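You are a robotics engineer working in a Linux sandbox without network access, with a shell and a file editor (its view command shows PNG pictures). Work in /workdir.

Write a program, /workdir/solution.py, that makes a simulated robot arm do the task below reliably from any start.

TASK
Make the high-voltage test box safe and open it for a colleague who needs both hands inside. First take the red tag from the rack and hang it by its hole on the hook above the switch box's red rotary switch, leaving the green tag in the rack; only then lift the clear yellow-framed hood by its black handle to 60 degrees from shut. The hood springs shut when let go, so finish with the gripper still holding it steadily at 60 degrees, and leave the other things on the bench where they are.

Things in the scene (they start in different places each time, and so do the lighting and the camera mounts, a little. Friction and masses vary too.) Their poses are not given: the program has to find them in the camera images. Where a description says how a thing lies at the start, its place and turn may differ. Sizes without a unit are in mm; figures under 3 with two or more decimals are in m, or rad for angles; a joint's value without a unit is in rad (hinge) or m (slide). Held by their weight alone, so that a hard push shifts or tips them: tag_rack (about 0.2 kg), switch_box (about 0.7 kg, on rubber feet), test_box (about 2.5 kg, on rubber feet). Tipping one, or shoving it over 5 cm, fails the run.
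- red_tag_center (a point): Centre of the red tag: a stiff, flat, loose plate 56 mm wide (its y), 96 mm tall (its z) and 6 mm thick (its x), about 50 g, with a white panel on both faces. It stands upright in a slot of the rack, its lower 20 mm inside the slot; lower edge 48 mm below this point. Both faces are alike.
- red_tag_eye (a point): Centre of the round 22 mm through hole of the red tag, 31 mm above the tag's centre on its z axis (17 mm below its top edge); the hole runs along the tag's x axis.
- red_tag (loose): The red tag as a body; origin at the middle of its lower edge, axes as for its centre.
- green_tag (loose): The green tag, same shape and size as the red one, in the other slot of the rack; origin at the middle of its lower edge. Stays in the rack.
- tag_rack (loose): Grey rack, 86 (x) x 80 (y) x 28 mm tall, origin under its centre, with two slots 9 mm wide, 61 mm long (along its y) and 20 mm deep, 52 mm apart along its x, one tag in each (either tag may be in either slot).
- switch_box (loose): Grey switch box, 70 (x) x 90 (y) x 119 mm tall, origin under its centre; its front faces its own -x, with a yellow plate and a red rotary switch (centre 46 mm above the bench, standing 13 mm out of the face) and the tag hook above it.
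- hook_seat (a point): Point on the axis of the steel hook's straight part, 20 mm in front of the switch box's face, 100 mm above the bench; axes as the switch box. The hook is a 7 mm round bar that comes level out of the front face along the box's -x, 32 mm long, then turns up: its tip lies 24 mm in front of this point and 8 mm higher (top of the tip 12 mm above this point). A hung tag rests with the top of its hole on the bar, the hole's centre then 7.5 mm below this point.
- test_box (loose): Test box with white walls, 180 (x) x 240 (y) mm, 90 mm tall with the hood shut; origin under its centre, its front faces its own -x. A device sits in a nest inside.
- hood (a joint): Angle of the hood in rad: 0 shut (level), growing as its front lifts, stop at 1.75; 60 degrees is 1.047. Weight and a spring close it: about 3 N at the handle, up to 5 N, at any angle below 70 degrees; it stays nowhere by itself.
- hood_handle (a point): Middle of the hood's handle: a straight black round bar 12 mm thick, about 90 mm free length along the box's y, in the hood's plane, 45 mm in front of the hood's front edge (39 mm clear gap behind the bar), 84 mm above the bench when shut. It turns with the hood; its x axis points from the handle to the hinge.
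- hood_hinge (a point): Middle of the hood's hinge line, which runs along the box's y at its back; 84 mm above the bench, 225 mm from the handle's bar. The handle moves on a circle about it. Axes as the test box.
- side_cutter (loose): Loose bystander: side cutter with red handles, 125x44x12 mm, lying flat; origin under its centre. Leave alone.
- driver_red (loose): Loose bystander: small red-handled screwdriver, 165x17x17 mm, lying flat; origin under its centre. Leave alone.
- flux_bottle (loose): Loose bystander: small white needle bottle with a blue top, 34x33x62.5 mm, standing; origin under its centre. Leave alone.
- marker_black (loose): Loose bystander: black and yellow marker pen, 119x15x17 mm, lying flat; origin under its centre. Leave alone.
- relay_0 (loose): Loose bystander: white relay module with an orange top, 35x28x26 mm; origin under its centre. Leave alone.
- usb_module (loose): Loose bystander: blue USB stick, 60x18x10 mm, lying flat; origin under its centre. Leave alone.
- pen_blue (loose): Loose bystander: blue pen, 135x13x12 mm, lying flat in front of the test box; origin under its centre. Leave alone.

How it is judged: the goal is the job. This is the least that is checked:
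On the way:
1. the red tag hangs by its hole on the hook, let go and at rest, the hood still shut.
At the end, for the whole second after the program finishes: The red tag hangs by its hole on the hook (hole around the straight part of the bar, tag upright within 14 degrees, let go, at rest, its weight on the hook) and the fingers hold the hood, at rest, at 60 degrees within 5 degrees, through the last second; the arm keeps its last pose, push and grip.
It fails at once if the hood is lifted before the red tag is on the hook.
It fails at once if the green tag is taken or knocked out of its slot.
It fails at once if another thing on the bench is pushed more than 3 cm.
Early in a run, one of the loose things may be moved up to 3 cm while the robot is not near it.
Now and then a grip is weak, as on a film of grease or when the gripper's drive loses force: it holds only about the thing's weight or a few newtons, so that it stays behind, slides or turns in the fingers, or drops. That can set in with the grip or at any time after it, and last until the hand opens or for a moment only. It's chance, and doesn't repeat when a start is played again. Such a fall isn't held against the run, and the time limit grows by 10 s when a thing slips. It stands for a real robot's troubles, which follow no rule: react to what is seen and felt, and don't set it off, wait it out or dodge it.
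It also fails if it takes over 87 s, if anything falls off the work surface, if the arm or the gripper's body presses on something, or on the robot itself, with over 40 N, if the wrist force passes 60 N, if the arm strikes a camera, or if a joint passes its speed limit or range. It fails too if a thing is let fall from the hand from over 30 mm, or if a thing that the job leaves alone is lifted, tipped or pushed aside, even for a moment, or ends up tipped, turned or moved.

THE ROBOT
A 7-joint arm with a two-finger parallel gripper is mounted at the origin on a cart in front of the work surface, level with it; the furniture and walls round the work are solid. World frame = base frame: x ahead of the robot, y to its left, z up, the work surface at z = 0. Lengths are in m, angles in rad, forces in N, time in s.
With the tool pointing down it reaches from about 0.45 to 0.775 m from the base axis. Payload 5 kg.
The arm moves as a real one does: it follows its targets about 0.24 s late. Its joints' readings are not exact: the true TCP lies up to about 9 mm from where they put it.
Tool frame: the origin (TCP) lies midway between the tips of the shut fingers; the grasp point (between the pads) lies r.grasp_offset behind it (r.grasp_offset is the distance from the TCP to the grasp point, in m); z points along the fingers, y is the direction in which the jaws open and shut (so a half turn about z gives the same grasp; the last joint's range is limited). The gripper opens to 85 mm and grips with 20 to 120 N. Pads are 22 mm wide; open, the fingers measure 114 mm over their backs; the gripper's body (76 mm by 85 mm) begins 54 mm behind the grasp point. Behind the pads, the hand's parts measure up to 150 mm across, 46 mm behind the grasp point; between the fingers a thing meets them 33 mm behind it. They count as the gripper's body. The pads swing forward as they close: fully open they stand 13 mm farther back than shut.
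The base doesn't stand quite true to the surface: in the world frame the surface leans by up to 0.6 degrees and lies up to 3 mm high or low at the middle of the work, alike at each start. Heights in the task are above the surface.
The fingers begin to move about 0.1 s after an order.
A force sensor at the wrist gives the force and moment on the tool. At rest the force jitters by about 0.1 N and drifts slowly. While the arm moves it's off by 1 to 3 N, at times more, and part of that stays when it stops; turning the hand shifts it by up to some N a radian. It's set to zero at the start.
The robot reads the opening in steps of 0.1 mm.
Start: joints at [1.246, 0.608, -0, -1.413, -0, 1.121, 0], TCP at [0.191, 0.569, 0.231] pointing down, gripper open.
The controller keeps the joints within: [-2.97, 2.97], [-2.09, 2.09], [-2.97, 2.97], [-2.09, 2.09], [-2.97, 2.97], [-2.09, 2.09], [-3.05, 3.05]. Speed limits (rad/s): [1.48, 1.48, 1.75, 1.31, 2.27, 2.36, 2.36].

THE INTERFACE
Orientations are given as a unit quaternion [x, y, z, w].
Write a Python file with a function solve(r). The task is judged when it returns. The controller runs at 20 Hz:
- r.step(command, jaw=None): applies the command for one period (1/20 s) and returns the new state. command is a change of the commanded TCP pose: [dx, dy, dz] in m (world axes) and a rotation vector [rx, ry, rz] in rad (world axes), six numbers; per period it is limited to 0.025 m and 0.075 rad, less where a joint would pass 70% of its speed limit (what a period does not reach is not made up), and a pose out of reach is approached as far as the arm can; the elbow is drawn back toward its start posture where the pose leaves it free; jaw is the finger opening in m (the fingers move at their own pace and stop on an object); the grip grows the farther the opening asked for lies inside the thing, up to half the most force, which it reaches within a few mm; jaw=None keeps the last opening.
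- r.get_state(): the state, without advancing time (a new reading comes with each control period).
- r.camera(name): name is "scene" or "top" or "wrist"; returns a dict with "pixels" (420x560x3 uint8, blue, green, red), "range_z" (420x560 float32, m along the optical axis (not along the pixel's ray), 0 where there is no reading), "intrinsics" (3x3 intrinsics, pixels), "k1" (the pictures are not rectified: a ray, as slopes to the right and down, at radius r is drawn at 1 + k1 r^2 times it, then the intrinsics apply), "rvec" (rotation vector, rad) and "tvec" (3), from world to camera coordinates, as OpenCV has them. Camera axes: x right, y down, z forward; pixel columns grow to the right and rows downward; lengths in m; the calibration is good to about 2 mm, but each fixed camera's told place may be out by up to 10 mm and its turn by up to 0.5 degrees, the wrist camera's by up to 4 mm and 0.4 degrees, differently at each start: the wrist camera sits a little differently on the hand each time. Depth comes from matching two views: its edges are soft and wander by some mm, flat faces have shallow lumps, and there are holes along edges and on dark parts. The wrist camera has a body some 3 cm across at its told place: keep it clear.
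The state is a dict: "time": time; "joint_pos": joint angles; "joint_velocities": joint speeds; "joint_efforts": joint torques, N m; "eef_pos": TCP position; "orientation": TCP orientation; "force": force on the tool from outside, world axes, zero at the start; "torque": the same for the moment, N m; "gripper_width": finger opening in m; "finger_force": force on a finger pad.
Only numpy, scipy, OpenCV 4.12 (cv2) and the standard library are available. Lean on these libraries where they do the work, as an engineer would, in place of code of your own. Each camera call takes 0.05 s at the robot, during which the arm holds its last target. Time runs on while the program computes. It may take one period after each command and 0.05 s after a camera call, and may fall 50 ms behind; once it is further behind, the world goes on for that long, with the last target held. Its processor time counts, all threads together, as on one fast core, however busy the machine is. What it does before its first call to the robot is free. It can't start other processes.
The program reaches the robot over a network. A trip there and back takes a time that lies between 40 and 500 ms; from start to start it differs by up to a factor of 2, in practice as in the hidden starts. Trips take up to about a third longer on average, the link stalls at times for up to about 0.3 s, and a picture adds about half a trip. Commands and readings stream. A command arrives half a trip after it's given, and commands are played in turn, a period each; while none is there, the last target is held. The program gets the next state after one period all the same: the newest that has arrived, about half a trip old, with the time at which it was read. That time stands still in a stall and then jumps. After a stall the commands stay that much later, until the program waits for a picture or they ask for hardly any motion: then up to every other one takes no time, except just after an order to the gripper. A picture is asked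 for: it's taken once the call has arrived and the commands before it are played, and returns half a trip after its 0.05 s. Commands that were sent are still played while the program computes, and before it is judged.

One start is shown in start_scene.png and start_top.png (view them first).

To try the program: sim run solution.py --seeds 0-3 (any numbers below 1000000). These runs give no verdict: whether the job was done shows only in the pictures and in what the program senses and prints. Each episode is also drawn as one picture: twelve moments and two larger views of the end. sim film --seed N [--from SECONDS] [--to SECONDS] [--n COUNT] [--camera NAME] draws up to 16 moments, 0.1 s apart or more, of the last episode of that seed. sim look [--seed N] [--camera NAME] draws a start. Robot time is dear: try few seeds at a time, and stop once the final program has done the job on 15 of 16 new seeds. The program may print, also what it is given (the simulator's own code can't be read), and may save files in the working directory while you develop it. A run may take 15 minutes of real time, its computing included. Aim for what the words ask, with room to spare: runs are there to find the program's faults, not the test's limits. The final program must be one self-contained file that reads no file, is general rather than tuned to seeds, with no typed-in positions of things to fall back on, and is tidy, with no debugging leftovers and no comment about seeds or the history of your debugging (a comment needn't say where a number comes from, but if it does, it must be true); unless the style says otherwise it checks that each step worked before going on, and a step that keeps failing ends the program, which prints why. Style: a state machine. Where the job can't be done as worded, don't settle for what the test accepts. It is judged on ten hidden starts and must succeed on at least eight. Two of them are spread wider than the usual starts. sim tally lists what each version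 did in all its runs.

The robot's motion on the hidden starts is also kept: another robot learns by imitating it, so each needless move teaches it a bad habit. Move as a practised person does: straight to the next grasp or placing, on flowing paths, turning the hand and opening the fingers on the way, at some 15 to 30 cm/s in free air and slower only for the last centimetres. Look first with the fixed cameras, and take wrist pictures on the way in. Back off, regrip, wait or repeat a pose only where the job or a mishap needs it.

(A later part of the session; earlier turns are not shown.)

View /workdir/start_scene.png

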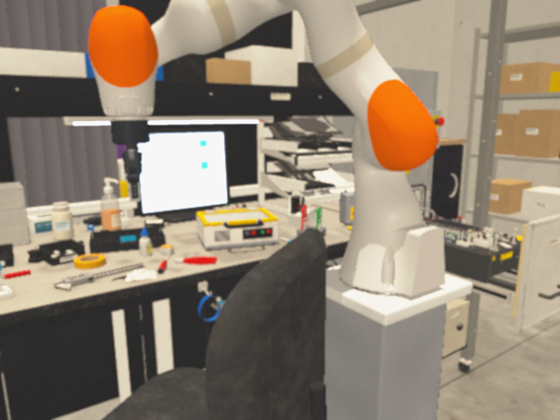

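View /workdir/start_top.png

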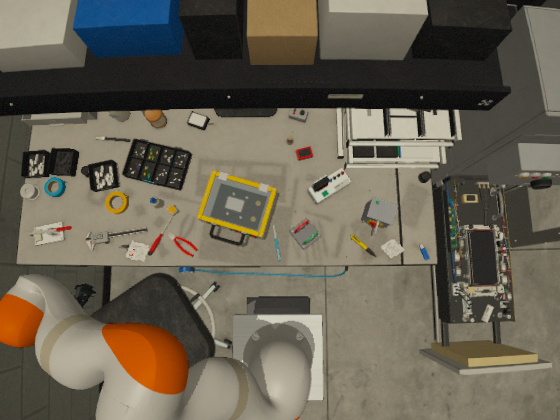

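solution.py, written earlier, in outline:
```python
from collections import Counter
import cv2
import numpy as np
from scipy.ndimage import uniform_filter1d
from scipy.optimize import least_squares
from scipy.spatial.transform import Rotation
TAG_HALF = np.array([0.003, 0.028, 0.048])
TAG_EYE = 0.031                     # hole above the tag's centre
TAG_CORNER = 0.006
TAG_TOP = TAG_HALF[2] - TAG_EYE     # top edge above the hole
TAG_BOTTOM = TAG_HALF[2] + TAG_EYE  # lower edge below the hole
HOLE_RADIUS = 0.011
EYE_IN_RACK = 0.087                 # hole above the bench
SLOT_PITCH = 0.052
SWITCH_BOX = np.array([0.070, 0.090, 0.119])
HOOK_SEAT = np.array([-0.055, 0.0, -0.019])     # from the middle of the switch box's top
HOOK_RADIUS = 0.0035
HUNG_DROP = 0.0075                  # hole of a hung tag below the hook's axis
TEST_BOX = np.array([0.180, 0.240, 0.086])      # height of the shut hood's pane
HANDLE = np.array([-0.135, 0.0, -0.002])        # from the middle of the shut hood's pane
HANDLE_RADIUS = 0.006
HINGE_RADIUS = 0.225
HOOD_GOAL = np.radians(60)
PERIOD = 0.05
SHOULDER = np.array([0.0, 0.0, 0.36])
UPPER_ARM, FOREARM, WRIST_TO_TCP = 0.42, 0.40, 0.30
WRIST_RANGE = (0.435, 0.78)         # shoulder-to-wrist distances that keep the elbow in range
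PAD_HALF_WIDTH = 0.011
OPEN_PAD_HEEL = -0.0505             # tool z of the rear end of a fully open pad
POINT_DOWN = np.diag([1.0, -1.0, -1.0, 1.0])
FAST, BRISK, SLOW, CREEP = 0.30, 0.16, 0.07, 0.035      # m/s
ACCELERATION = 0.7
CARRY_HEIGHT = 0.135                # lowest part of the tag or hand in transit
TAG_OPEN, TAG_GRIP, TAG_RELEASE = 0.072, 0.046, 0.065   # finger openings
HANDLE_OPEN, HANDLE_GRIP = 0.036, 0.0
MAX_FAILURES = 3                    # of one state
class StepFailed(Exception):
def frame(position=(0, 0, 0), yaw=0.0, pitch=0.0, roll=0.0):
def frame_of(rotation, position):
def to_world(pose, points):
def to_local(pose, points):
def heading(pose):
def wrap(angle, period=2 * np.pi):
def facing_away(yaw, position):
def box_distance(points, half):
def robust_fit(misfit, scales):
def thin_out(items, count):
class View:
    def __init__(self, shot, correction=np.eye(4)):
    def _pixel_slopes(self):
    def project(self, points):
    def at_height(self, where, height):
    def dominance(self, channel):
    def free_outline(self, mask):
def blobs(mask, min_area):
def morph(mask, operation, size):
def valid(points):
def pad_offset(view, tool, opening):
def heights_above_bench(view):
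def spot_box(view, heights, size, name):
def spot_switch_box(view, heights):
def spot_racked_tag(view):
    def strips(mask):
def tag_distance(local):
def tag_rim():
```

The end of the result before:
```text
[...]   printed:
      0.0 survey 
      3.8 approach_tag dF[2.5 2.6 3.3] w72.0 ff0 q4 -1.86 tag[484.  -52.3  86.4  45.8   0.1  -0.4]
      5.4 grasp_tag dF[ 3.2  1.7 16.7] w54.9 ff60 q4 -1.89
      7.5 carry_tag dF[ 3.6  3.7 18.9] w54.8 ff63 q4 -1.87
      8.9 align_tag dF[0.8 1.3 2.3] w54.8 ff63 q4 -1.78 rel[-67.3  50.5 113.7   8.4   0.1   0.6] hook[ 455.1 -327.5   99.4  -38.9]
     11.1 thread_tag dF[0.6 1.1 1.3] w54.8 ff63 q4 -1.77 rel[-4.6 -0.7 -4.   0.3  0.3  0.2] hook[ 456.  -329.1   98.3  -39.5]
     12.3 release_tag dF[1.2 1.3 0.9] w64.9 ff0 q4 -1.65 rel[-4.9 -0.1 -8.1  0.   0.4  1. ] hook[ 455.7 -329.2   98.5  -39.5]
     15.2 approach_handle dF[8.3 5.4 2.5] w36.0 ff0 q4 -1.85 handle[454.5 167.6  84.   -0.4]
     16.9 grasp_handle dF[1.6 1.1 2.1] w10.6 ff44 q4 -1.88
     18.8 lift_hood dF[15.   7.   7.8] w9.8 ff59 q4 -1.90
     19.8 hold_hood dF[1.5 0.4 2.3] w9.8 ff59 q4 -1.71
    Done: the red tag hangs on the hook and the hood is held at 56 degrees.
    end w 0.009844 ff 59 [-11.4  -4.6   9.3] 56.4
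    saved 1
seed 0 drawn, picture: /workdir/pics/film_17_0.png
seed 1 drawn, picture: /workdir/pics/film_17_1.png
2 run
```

View /workdir/pics/film_17_0.png

```bash
cd /workdir/dev; cat > an.py <<'E'
import sys,pickle;sys.path.insert(0,'/workdir')
from solution import *
np.set_printoptions(suppress=True,linewidth=200,precision=1)
log,pics,corr,mount=pickle.load(open(f'r{sys.argv[1]}.pkl','rb'))
for n,T,j,s in log:
    if n in sys.argv[2].split(','): print(n,round(s['time'],2),T[:3,3]*1000,(s['eef_pos']-T[:3,3])*1000,s['force'],round(s['gripper_width']*1000,1),round(s['finger_force']))
ims=[]
for c in pics:
    if c['cam']=='wrist':
        im=(255*(c['pixels']/255)**.7).astype('u1');cv2.putText(im,c['name'],(5,20),0,.7,(0,255,255));ims.append(im)
while len(ims)%4: ims.append(ims[0]*0)
cv2.imwrite('all.png',np.vstack([np.hstack(ims[i:i+4]) for i in range(0,len(ims),4)]))
E
python3 an.py 0 grasp_tag,carry_tag,grasp_handle,lift_hood,hold_hood
```

View /workdir/dev/all.png

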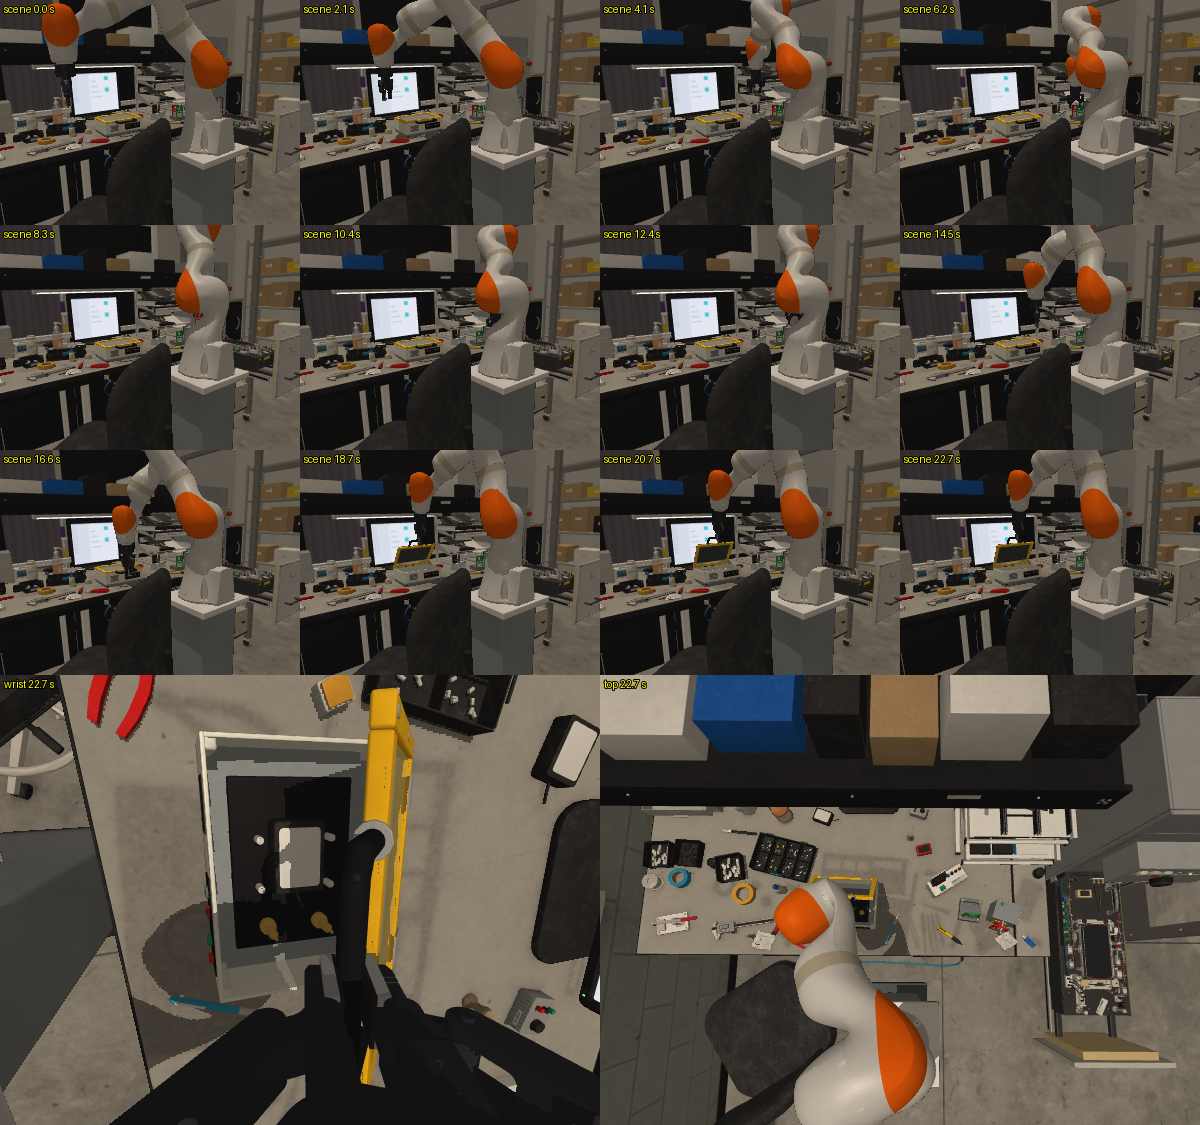

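```text
grasp_tag 4.82 [ 525.7 -282.2  141.3] [1.9 3.5 5.3] [ 5.5 -7.5 -0.9] 72.0 0
grasp_tag 4.87 [ 525.7 -282.7  139.7] [1.3 2.9 5.2] [ 5.8 -7.6 -0.4] 72.0 0
grasp_tag 4.92 [ 525.6 -283.7  136.7] [1.  3.  7.1] [ 5.8 -7.1 -0.2] 72.0 0
grasp_tag 4.96 [ 525.5 -285.1  132.1] [ 0.8  4.  10.9] [ 5.7 -7.   0. ] 72.0 0
grasp_tag 5.02 [ 525.4 -287.   126.1] [ 0.7  5.3 15.9] [ 5.8 -7.2  0.1] 72.0 0
grasp_tag 5.07 [ 525.2 -289.2  118.9] [ 0.8  7.  21.8] [ 5.9 -7.2 -0.1] 72.0 0
grasp_tag 5.11 [ 525.1 -291.   111.5] [ 0.9  8.2 27.6] [ 5.  -6.9  0.2] 72.0 0
grasp_tag 5.17 [ 525.  -292.   103.9] [ 0.9  8.1 31.9] [ 5.1 -7.9  0. ] 72.0 0
grasp_tag 5.22 [ 525.  -292.4   96.3] [ 0.8  7.1 35.5] [ 6.5 -7.7  0.9] 72.0 0
grasp_tag 5.26 [ 525.  -292.4   89. ] [ 0.7  5.9 38.9] [ 6.  -7.7  0.9] 72.0 0
grasp_tag 5.32 [ 525.  -292.4   83.1] [ 0.6  4.2 38.2] [ 6.2 -7.3 -0.7] 72.0 0
grasp_tag 5.37 [ 525.  -292.4   78.8] [ 0.4  3.  36.3] [ 5.3 -7.2  0.6] 72.0 0
grasp_tag 5.41 [ 525.  -292.4   75.4] [ 0.4  2.2 34.2] [ 5.1 -6.4 -1.1] 72.0 0
grasp_tag 5.47 [ 525.  -292.4   72.1] [ 0.3  1.4 29.9] [ 5.1 -7.4 -0.3] 72.0 0
grasp_tag 5.52 [ 525.  -292.4   68.8] [ 0.2  0.9 27.1] [ 4.9 -7.9  0.6] 72.0 0
grasp_tag 5.57 [ 525.  -292.4   65.7] [ 0.2  0.6 24.6] [ 5.2 -7.6  0.1] 72.0 0
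grasp_tag 5.61 [ 525.  -292.4   64. ] [ 0.1  0.3 22.1] [ 5.7 -6.6 -0.2] 72.0 0
grasp_tag 5.67 [ 525.  -292.4   64. ] [ 0.1  0.2 16.8] [ 6.4 -6.9  0.3] 72.0 0
grasp_tag 5.72 [ 525.  -292.4   64. ] [ 0.1  0.1 12.7] [ 6.1 -8.   0.1] 72.0 0
grasp_tag 5.77 [ 525.  -292.4   64. ] [0.  0.1 9.2] [ 6.2 -7.4 -0.5] 72.0 0
grasp_tag 5.82 [ 525.  -292.4   64. ] [-0.   0.1  6.5] [ 5.7 -7.2 -0.4] 72.0 0
grasp_tag 5.87 [ 525.  -292.4   64. ] [-0.1 -0.   4.5] [ 5.9 -7.4 -0.4] 72.0 0
grasp_tag 5.92 [ 525.  -292.4   64. ] [-0.  -0.   3.1] [ 6.  -7.2 -0.1] 72.0 0
grasp_tag 5.97 [ 525.  -292.4   64. ] [-0.1 -0.   2.1] [ 6.2 -7.1  0.2] 72.0 0
grasp_tag 6.02 [ 525.  -292.4   64. ] [-0.   0.   1.4] [ 5.7 -6.8 -0.1] 72.0 0
grasp_tag 6.07 [ 525.  -292.4   64. ] [-0.  -0.   0.9] [ 5.7 -6.7  0. ] 72.0 0
grasp_tag 6.12 [ 525.  -292.4   64. ] [-0.  -0.   0.6] [ 5.7 -6.8 -0.2] 72.0 0
grasp_tag 6.17 [ 525.  -292.4   64. ] [ 0.  -0.   0.4] [ 5.6 -6.9 -0. ] 72.0 0
grasp_tag 6.22 [ 525.  -292.4   64. ] [-0.  -0.1  0.3] [ 5.7 -7.1 -0.2] 68.5 0
grasp_tag 6.27 [ 525.  -292.4   64. ] [-0.   0.   0.2] [ 5.7 -7.  -0.2] 61.5 0
grasp_tag 6.32 [ 525.  -292.4   64. ] [ 0.  -0.   0.1] [ 4.7 -6.3 23.8] 55.0 59
carry_tag 6.37 [ 525.  -292.4   64. ] [ 0.2 -0.1  0.4] [ 4.4 -6.1 10.1] 54.9 62
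carry_tag 6.42 [ 525.  -292.4   65.8] [ 0.2 -0.1 -1.4] [ 4.7 -6.  10.4] 54.9 62
carry_tag 6.47 [ 525.  -292.4   69.1] [ 0.2 -0.1 -4.7] [ 4.6 -6.  10.8] 54.9 62
carry_tag 6.52 [ 525.  -292.4   73.9] [ 0.2 -0.1 -9.5] [ 4.7 -6.3  8.6] 54.9 62
carry_tag 6.56 [ 525.  -292.4   79. ] [  0.1  -0.1 -14.5] [ 5.4 -7.3  0. ] 54.9 63
carry_tag 6.62 [ 525.  -292.4   84.1] [ -0.   -0.  -18.8] [ 5.6 -6.7 -1.5] 54.9 63
carry_tag 6.67 [ 525.  -292.4   90.3] [ -0.1   0.  -23.4] [ 6.4 -6.9 -1.5] 54.9 63
carry_tag 6.72 [ 525.  -292.4   98.1] [ -0.1   0.1 -28.6] [ 6.2 -7.2 -0.8] 54.9 63
carry_tag 6.77 [ 525.  -292.4  107.5] [ -0.    0.  -34.8] [ 5.6 -7.2 -1.7] 54.9 63
carry_tag 6.82 [ 525.  -292.4  118.6] [ -0.   -0.  -41.9] [ 5.8 -7.3 -1.6] 54.9 63
carry_tag 6.86 [ 525.  -292.4  131.4] [  0.    0.  -50.7] [ 6.2 -7.2 -0.8] 54.9 63
carry_tag 6.92 [ 525.  -292.4  145.7] [  0.1   0.  -58.2] [ 4.6 -6.8 -0.9] 54.9 63
carry_tag 6.96 [ 524.9 -292.4  160.3] [  0.1   0.  -67. ] [ 5.2 -7.3 -1.4] 54.9 63
carry_tag 7.02 [ 523.5 -293.6  174. ] [  1.7   1.3 -70.9] [ 5.4 -7.2 -1.4] 54.9 63
carry_tag 7.07 [ 519.2 -297.4  185.4] [  6.1   4.9 -72.6] [ 5.2 -7.1 -1.1] 54.9 63
carry_tag 7.12 [ 511.6 -303.8  193.4] [ 13.9  11.3 -69.4] [ 5.3 -5.9 -0.6] 54.9 63
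carry_tag 7.17 [ 501.6 -311.8  196.9] [ 23.7  19.  -61. ] [ 6.5 -5.   1.1] 54.9 63
carry_tag 7.22 [ 490.3 -320.5  197.1] [ 34.2  26.8 -49.1] [ 6.5 -5.  -0.5] 54.9 63
carry_tag 7.26 [ 478.5 -329.1  196.7] [ 44.2  33.8 -39. ] [ 7.  -4.7 -0.1] 54.9 63
carry_tag 7.32 [ 466.5 -337.4  196.3] [ 51.8  38.2 -26.5] [ 8.  -5.1  1.4] 54.9 63
carry_tag 7.36 [ 454.3 -345.3  195.8] [ 59.3  42.2 -19.3] [ 7.8 -6.   1.9] 54.9 63
carry_tag 7.42 [ 441.8 -352.9  195.4] [ 63.2  43.  -11.8] [ 5.8 -5.9  1.6] 54.9 63
carry_tag 7.47 [ 429.7 -359.9  195. ] [66.5 43.2 -7.2] [ 5.8 -5.5  0.5] 54.9 63
carry_tag 7.52 [ 418.9 -365.8  194.6] [67.6 41.9 -4.1] [ 6.6 -6.9  0.1] 54.9 63
carry_tag 7.57 [ 409.3 -370.8  194.3] [66.6 39.4 -2. ] [ 6.6 -6.6 -1.2] 54.9 63
carry_tag 7.61 [ 401.1 -374.8  194. ] [65.6 37.2 -0.8] [ 5.8 -7.5 -1.2] 54.9 63
carry_tag 7.67 [ 394.2 -378.   193.8] [59.4 32.   0.1] [ 4.3 -7.6 -1.5] 54.9 63
carry_tag 7.72 [ 388.7 -380.6  193.6] [53.8 27.8  0.6] [ 4.9 -7.3 -0.8] 54.9 63
carry_tag 7.77 [ 384.6 -382.4  193.4] [47.4 23.5  0.8] [ 4.3 -7.5 -0.3] 54.9 63
carry_tag 7.82 [ 381.8 -383.6  193.3] [40.4 19.4  0.9] [ 5.3 -7.3 -1. ] 54.9 63
grasp_handle 15.24 [376.5 202.2 137.3] [ 2.8 -3.   5.9] [-1.7  1.  -0.8] 36.0 0
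grasp_handle 15.3 [376.4 202.  135.5] [ 1.9 -1.8  5.6] [-2.5  0.3 -0.6] 36.0 0
grasp_handle 15.35 [376.1 201.7 132.1] [ 1.5 -0.9  7.9] [-2.  -0.  -0.7] 36.0 0
grasp_handle 15.4 [375.8 201.3 126.9] [ 1.4 -0.  12.1] [-2.1  0.1  0.4] 36.0 0
grasp_handle 15.44 [375.4 200.7 120.1] [ 1.6  0.8 18.2] [-1.9  0.2  0.6] 36.0 0
grasp_handle 15.5 [375.  200.  112.1] [ 1.8  1.6 24.5] [-2.1 -0.   1.1] 36.0 0
grasp_handle 15.55 [374.5 199.5 104.2] [ 2.1  2.2 30.2] [-2.3 -0.4  0.6] 36.0 0
grasp_handle 15.59 [374.  199.2  96.2] [ 2.3  2.3 35.4] [-1.7 -0.4  1. ] 36.0 0
grasp_handle 15.65 [373.6 199.1  88.3] [ 2.5  2.1 38.3] [-1.1 -0.8  0.6] 36.0 0
grasp_handle 15.7 [373.3 199.1  81.5] [ 2.6  1.7 39.6] [-1.8  0.2  1. ] 36.0 0
grasp_handle 15.75 [373.  199.1  76.6] [ 2.5  1.3 38.5] [-0.8 -0.3  0.6] 36.0 0
grasp_handle 15.8 [372.8 199.1  73. ] [ 2.4  1.  35.4] [-1.6  0.7  0.3] 36.0 0
grasp_handle 15.85 [372.6 199.2  69.5] [ 2.2  0.7 32.1] [-1.6  0.2 -0.4] 36.0 0
grasp_handle 15.9 [372.5 199.2  66. ] [ 2.   0.5 29. ] [-1.5  0.3 -0.7] 36.0 0
grasp_handle 15.95 [372.3 199.2  62.7] [ 1.8  0.3 26.4] [-1.8  0.6 -0.6] 36.0 0
grasp_handle 16.0 [372.2 199.2  60.9] [ 1.5  0.2 22.9] [-2.2  0.2  0.4] 36.0 0
grasp_handle 16.04 [372.2 199.2  60.9] [ 1.3  0.2 19. ] [-1.3 -0.4  0.1] 36.0 0
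grasp_handle 16.1 [372.2 199.2  60.9] [ 1.   0.1 14. ] [-1.6  0.1 -0.4] 36.0 0
grasp_handle 16.15 [372.2 199.2  60.9] [ 0.7  0.1 10.2] [-1.5  0.2 -1. ] 36.0 0
grasp_handle 16.2 [372.2 199.2  60.9] [0.5 0.1 7.3] [-2.  -0.3 -1.1] 36.0 0
grasp_handle 16.25 [372.2 199.2  60.9] [0.3 0.1 5.1] [-1.8 -0.3 -0.3] 36.0 0
grasp_handle 16.3 [372.2 199.2  60.9] [0.2 0.1 3.5] [-2.  -0.2 -0.4] 36.0 0
grasp_handle 16.35 [372.2 199.2  60.9] [0.1 0.  2.4] [-2.1 -0.1 -0. ] 36.0 0
grasp_handle 16.4 [372.2 199.2  60.9] [0.  0.  1.6] [-2.6 -0.1  0.2] 36.0 0
grasp_handle 16.4 [372.2 199.2  60.9] [0.  0.  1.6] [-2.6 -0.1  0.2] 36.0 0
grasp_handle 16.5 [372.2 199.2  60.9] [ 0.  -0.   0.7] [-1.9  0.2  0. ] 36.0 0
grasp_handle 16.55 [372.2 199.2  60.9] [ 0.  -0.   0.5] [-2.1  0.3 -0. ] 36.0 0
grasp_handle 16.6 [372.2 199.2  60.9] [-0.  -0.   0.3] [-2.   0.2 -0. ] 32.4 0
grasp_handle 16.65 [372.2 199.2  60.9] [-0.   0.   0.2] [-2.   0.2 -0. ] 25.1 0
grasp_handle 16.7 [372.2 199.2  60.9] [-0.   0.   0.1] [-2.1  0.4 -0. ] 17.7 0
grasp_handle 16.75 [372.2 199.2  60.9] [0.2 0.  0.1] [3.1 0.1 3.6] 10.6 44
lift_hood 16.79 [372.2 199.2  60.9] [ 0.2 -0.   0.1] [0.4 0.2 0.2] 10.2 58
lift_hood 16.85 [372.3 199.2  62.7] [ 0.1  0.1 -1.6] [0.3 0.1 0.7] 10.2 58
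lift_hood 16.9 [372.5 199.2  65.8] [-0.1  0.  -4.8] [0.4 0.1 0.7] 10.2 58
lift_hood 16.95 [372.8 199.1  69.3] [-0.4  0.1 -8.3] [0.4 0.  0.6] 10.2 58
lift_hood 17.0 [373.1 199.1  72.8] [ -0.7   0.1 -11.6] [ 0.5  0.  -0.6] 10.2 58
lift_hood 17.05 [373.3 199.1  76.2] [ -0.9   0.1 -14.6] [ 0.8  0.1 -3.2] 10.1 58
lift_hood 17.1 [373.7 199.1  79.7] [ -1.2   0.1 -17. ] [ 0.3  1.  -3.6] 10.1 58
lift_hood 17.15 [374.2 199.1  84. ] [ -1.7   0.1 -19.6] [-1.1  1.5 -3.6] 10.1 58
lift_hood 17.2 [375.1 199.   90. ] [ -2.5   0.  -23.3] [-1.2  0.3 -4.8] 10.1 58
lift_hood 17.25 [376.4 199.   97.5] [ -3.7   0.1 -28.2] [-2.4  0.5 -4.5] 10.1 58
lift_hood 17.3 [378.1 198.9 105.3] [ -5.2   0.2 -33.1] [-3.9  1.3 -5.4] 10.1 58
lift_hood 17.35 [380.  198.8 113. ] [ -6.9   0.2 -37.4] [-4.9  1.2 -6.5] 10.1 58
lift_hood 17.4 [382.2 198.7 120.7] [ -8.7   0.2 -41. ] [-7.2  1.9 -6.8] 10.1 58
lift_hood 17.45 [384.7 198.5 128.2] [-10.5   0.3 -43.7] [-10.2   1.7  -5.7] 10.1 58
lift_hood 17.49 [387.3 198.4 135.7] [-12.5   0.4 -46.5] [-10.9   2.5  -6.2] 10.1 58
lift_hood 17.55 [390.3 198.3 143.1] [-14.1   0.5 -46.7] [-12.1   2.2  -5.4] 10.1 58
lift_hood 17.6 [393.5 198.1 150.3] [-15.8   0.5 -47.3] [-11.3   1.3  -6. ] 10.1 58
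lift_hood 17.65 [397.  197.9 157.5] [-17.5   0.5 -47.5] [-11.3   1.2  -4.3] 10.1 58
lift_hood 17.7 [400.7 197.7 164.5] [-19.1   0.6 -47.4] [-12.7  -0.1  -4.3] 10.1 58
lift_hood 17.75 [404.6 197.5 171.4] [-20.7   0.7 -47.1] [-11.8  -0.4  -3.3] 10.1 58
lift_hood 17.8 [408.8 197.3 178.2] [-22.3   0.8 -46.7] [-12.9  -0.9  -0.3] 10.1 59
lift_hood 17.85 [413.2 197.1 184.8] [-23.9   0.9 -46.1] [-11.1   0.4  -3.3] 10.1 58
lift_hood 17.9 [417.8 196.9 191.3] [-25.4   1.  -45.4] [-11.7   0.8  -2.4] 10.1 58
lift_hood 17.95 [422.7 196.6 197.6] [-27.    1.1 -44.7] [-12.1   1.6  -1.7] 10.1 58
lift_hood 18.0 [427.7 196.4 203.7] [-28.4   1.1 -43.8] [-13.1   0.2  -2.2] 10.0 58
lift_hood 18.04 [433.  196.1 209.7] [-30.5   1.3 -44. ] [-14.6  -0.8   0.9] 10.0 59
lift_hood 18.1 [438.4 195.8 215.5] [-31.3   1.3 -41.9] [-13.4  -1.4  -1.5] 10.0 58
lift_hood 18.15 [444.1 195.5 221.1] [-32.7   1.4 -40.9] [-13.1  -1.6  -1.3] 10.0 58
lift_hood 18.2 [449.9 195.3 226.5] [-34.1   1.5 -39.8] [-13.8  -2.6  -0.4] 10.0 59
lift_hood 18.24 [455.9 194.9 231.7] [-36.2   1.6 -39.7] [-13.6  -2.6  -0.9] 10.0 58
lift_hood 18.3 [462.1 194.6 236.7] [-36.6   1.7 -37.5] [-12.9  -0.3   2.2] 10.0 58
lift_hood 18.34 [467.8 194.3 241. ] [-38.    1.8 -36.7] [-13.3  -1.1   1.5] 10.0 58
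lift_hood 18.4 [472.2 194.1 244.2] [-36.3   1.7 -33.1] [-13.8   0.4   2.8] 10.0 58
lift_hood 18.45 [475.3 194.  246.4] [-34.    1.7 -29.6] [-16.9  -0.4   5.2] 10.0 59
lift_hood 18.5 [478.2 193.8 248.3] [-31.2   1.5 -26.1] [-14.7  -0.5   2.8] 10.0 58
lift_hood 18.54 [481.2 193.7 250.2] [-29.5   1.5 -23.7] [-15.2  -0.6   5.8] 10.0 58
lift_hood 18.6 [484.1 193.5 252. ] [-26.2   1.3 -20.1] [-14.9  -0.3   3.7] 10.0 58
lift_hood 18.65 [487.1 193.4 253.9] [-24.3   1.2 -17.9] [-12.9  -1.8   3. ] 9.8 58
lift_hood 18.7 [489.8 193.2 255.6] [-22.8   1.  -16.1] [-13.4  -2.3   4.6] 9.8 59
hold_hood 18.75 [491.3 193.1 256.5] [-20.4   0.9 -14. ] [-11.6  -2.7   5.6] 9.8 58
hold_hood 18.8 [491.3 193.1 256.5] [-16.7   0.7 -11.3] [-14.   -1.5   6.5] 9.8 59
hold_hood 18.85 [491.3 193.1 256.5] [-13.4   0.5  -8.9] [-14.3  -1.7   5.1] 9.8 59
hold_hood 18.9 [491.3 193.1 256.5] [-10.3   0.3  -6.7] [-10.8  -2.6   5.1] 9.8 58
hold_hood 18.95 [491.3 193.1 256.5] [-7.5  0.1 -4.9] [-13.2  -2.4   6.7] 9.8 59
hold_hood 19.0 [491.3 193.1 256.5] [-5.5 -0.  -3.5] [-13.7  -3.4   6.5] 9.8 59
hold_hood 19.04 [491.3 193.1 256.5] [-4.3 -0.  -2.7] [-13.9  -2.8   6.6] 9.8 59
hold_hood 19.1 [491.3 193.1 256.5] [-3.  -0.2 -1.8] [-13.7  -2.5   6.4] 9.8 59
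hold_hood 19.15 [491.3 193.1 256.5] [-2.3 -0.2 -1.3] [-13.9  -2.6   6.4] 9.8 59
hold_hood 19.2 [491.3 193.1 256.5] [-1.8 -0.2 -1. ] [-14.   -2.1   6.3] 9.8 59
hold_hood 19.25 [491.3 193.1 256.5] [-1.5 -0.2 -0.8] [-14.2  -1.9   6.1] 9.8 59
hold_hood 19.3 [491.3 193.1 256.5] [-1.3 -0.3 -0.6] [-14.1  -1.9   6. ] 9.8 59
hold_hood 19.35 [491.3 193.1 256.5] [-1.1 -0.2 -0.5] [-14.   -2.    5.7] 9.8 59
hold_hood 19.39 [491.3 193.1 256.5] [-1.  -0.3 -0.5] [-14.   -1.9   5.8] 9.8 59
hold_hood 19.45 [491.3 193.1 256.5] [-0.8 -0.2 -0.3] [-12.2  -2.5   5.7] 9.8 58
```

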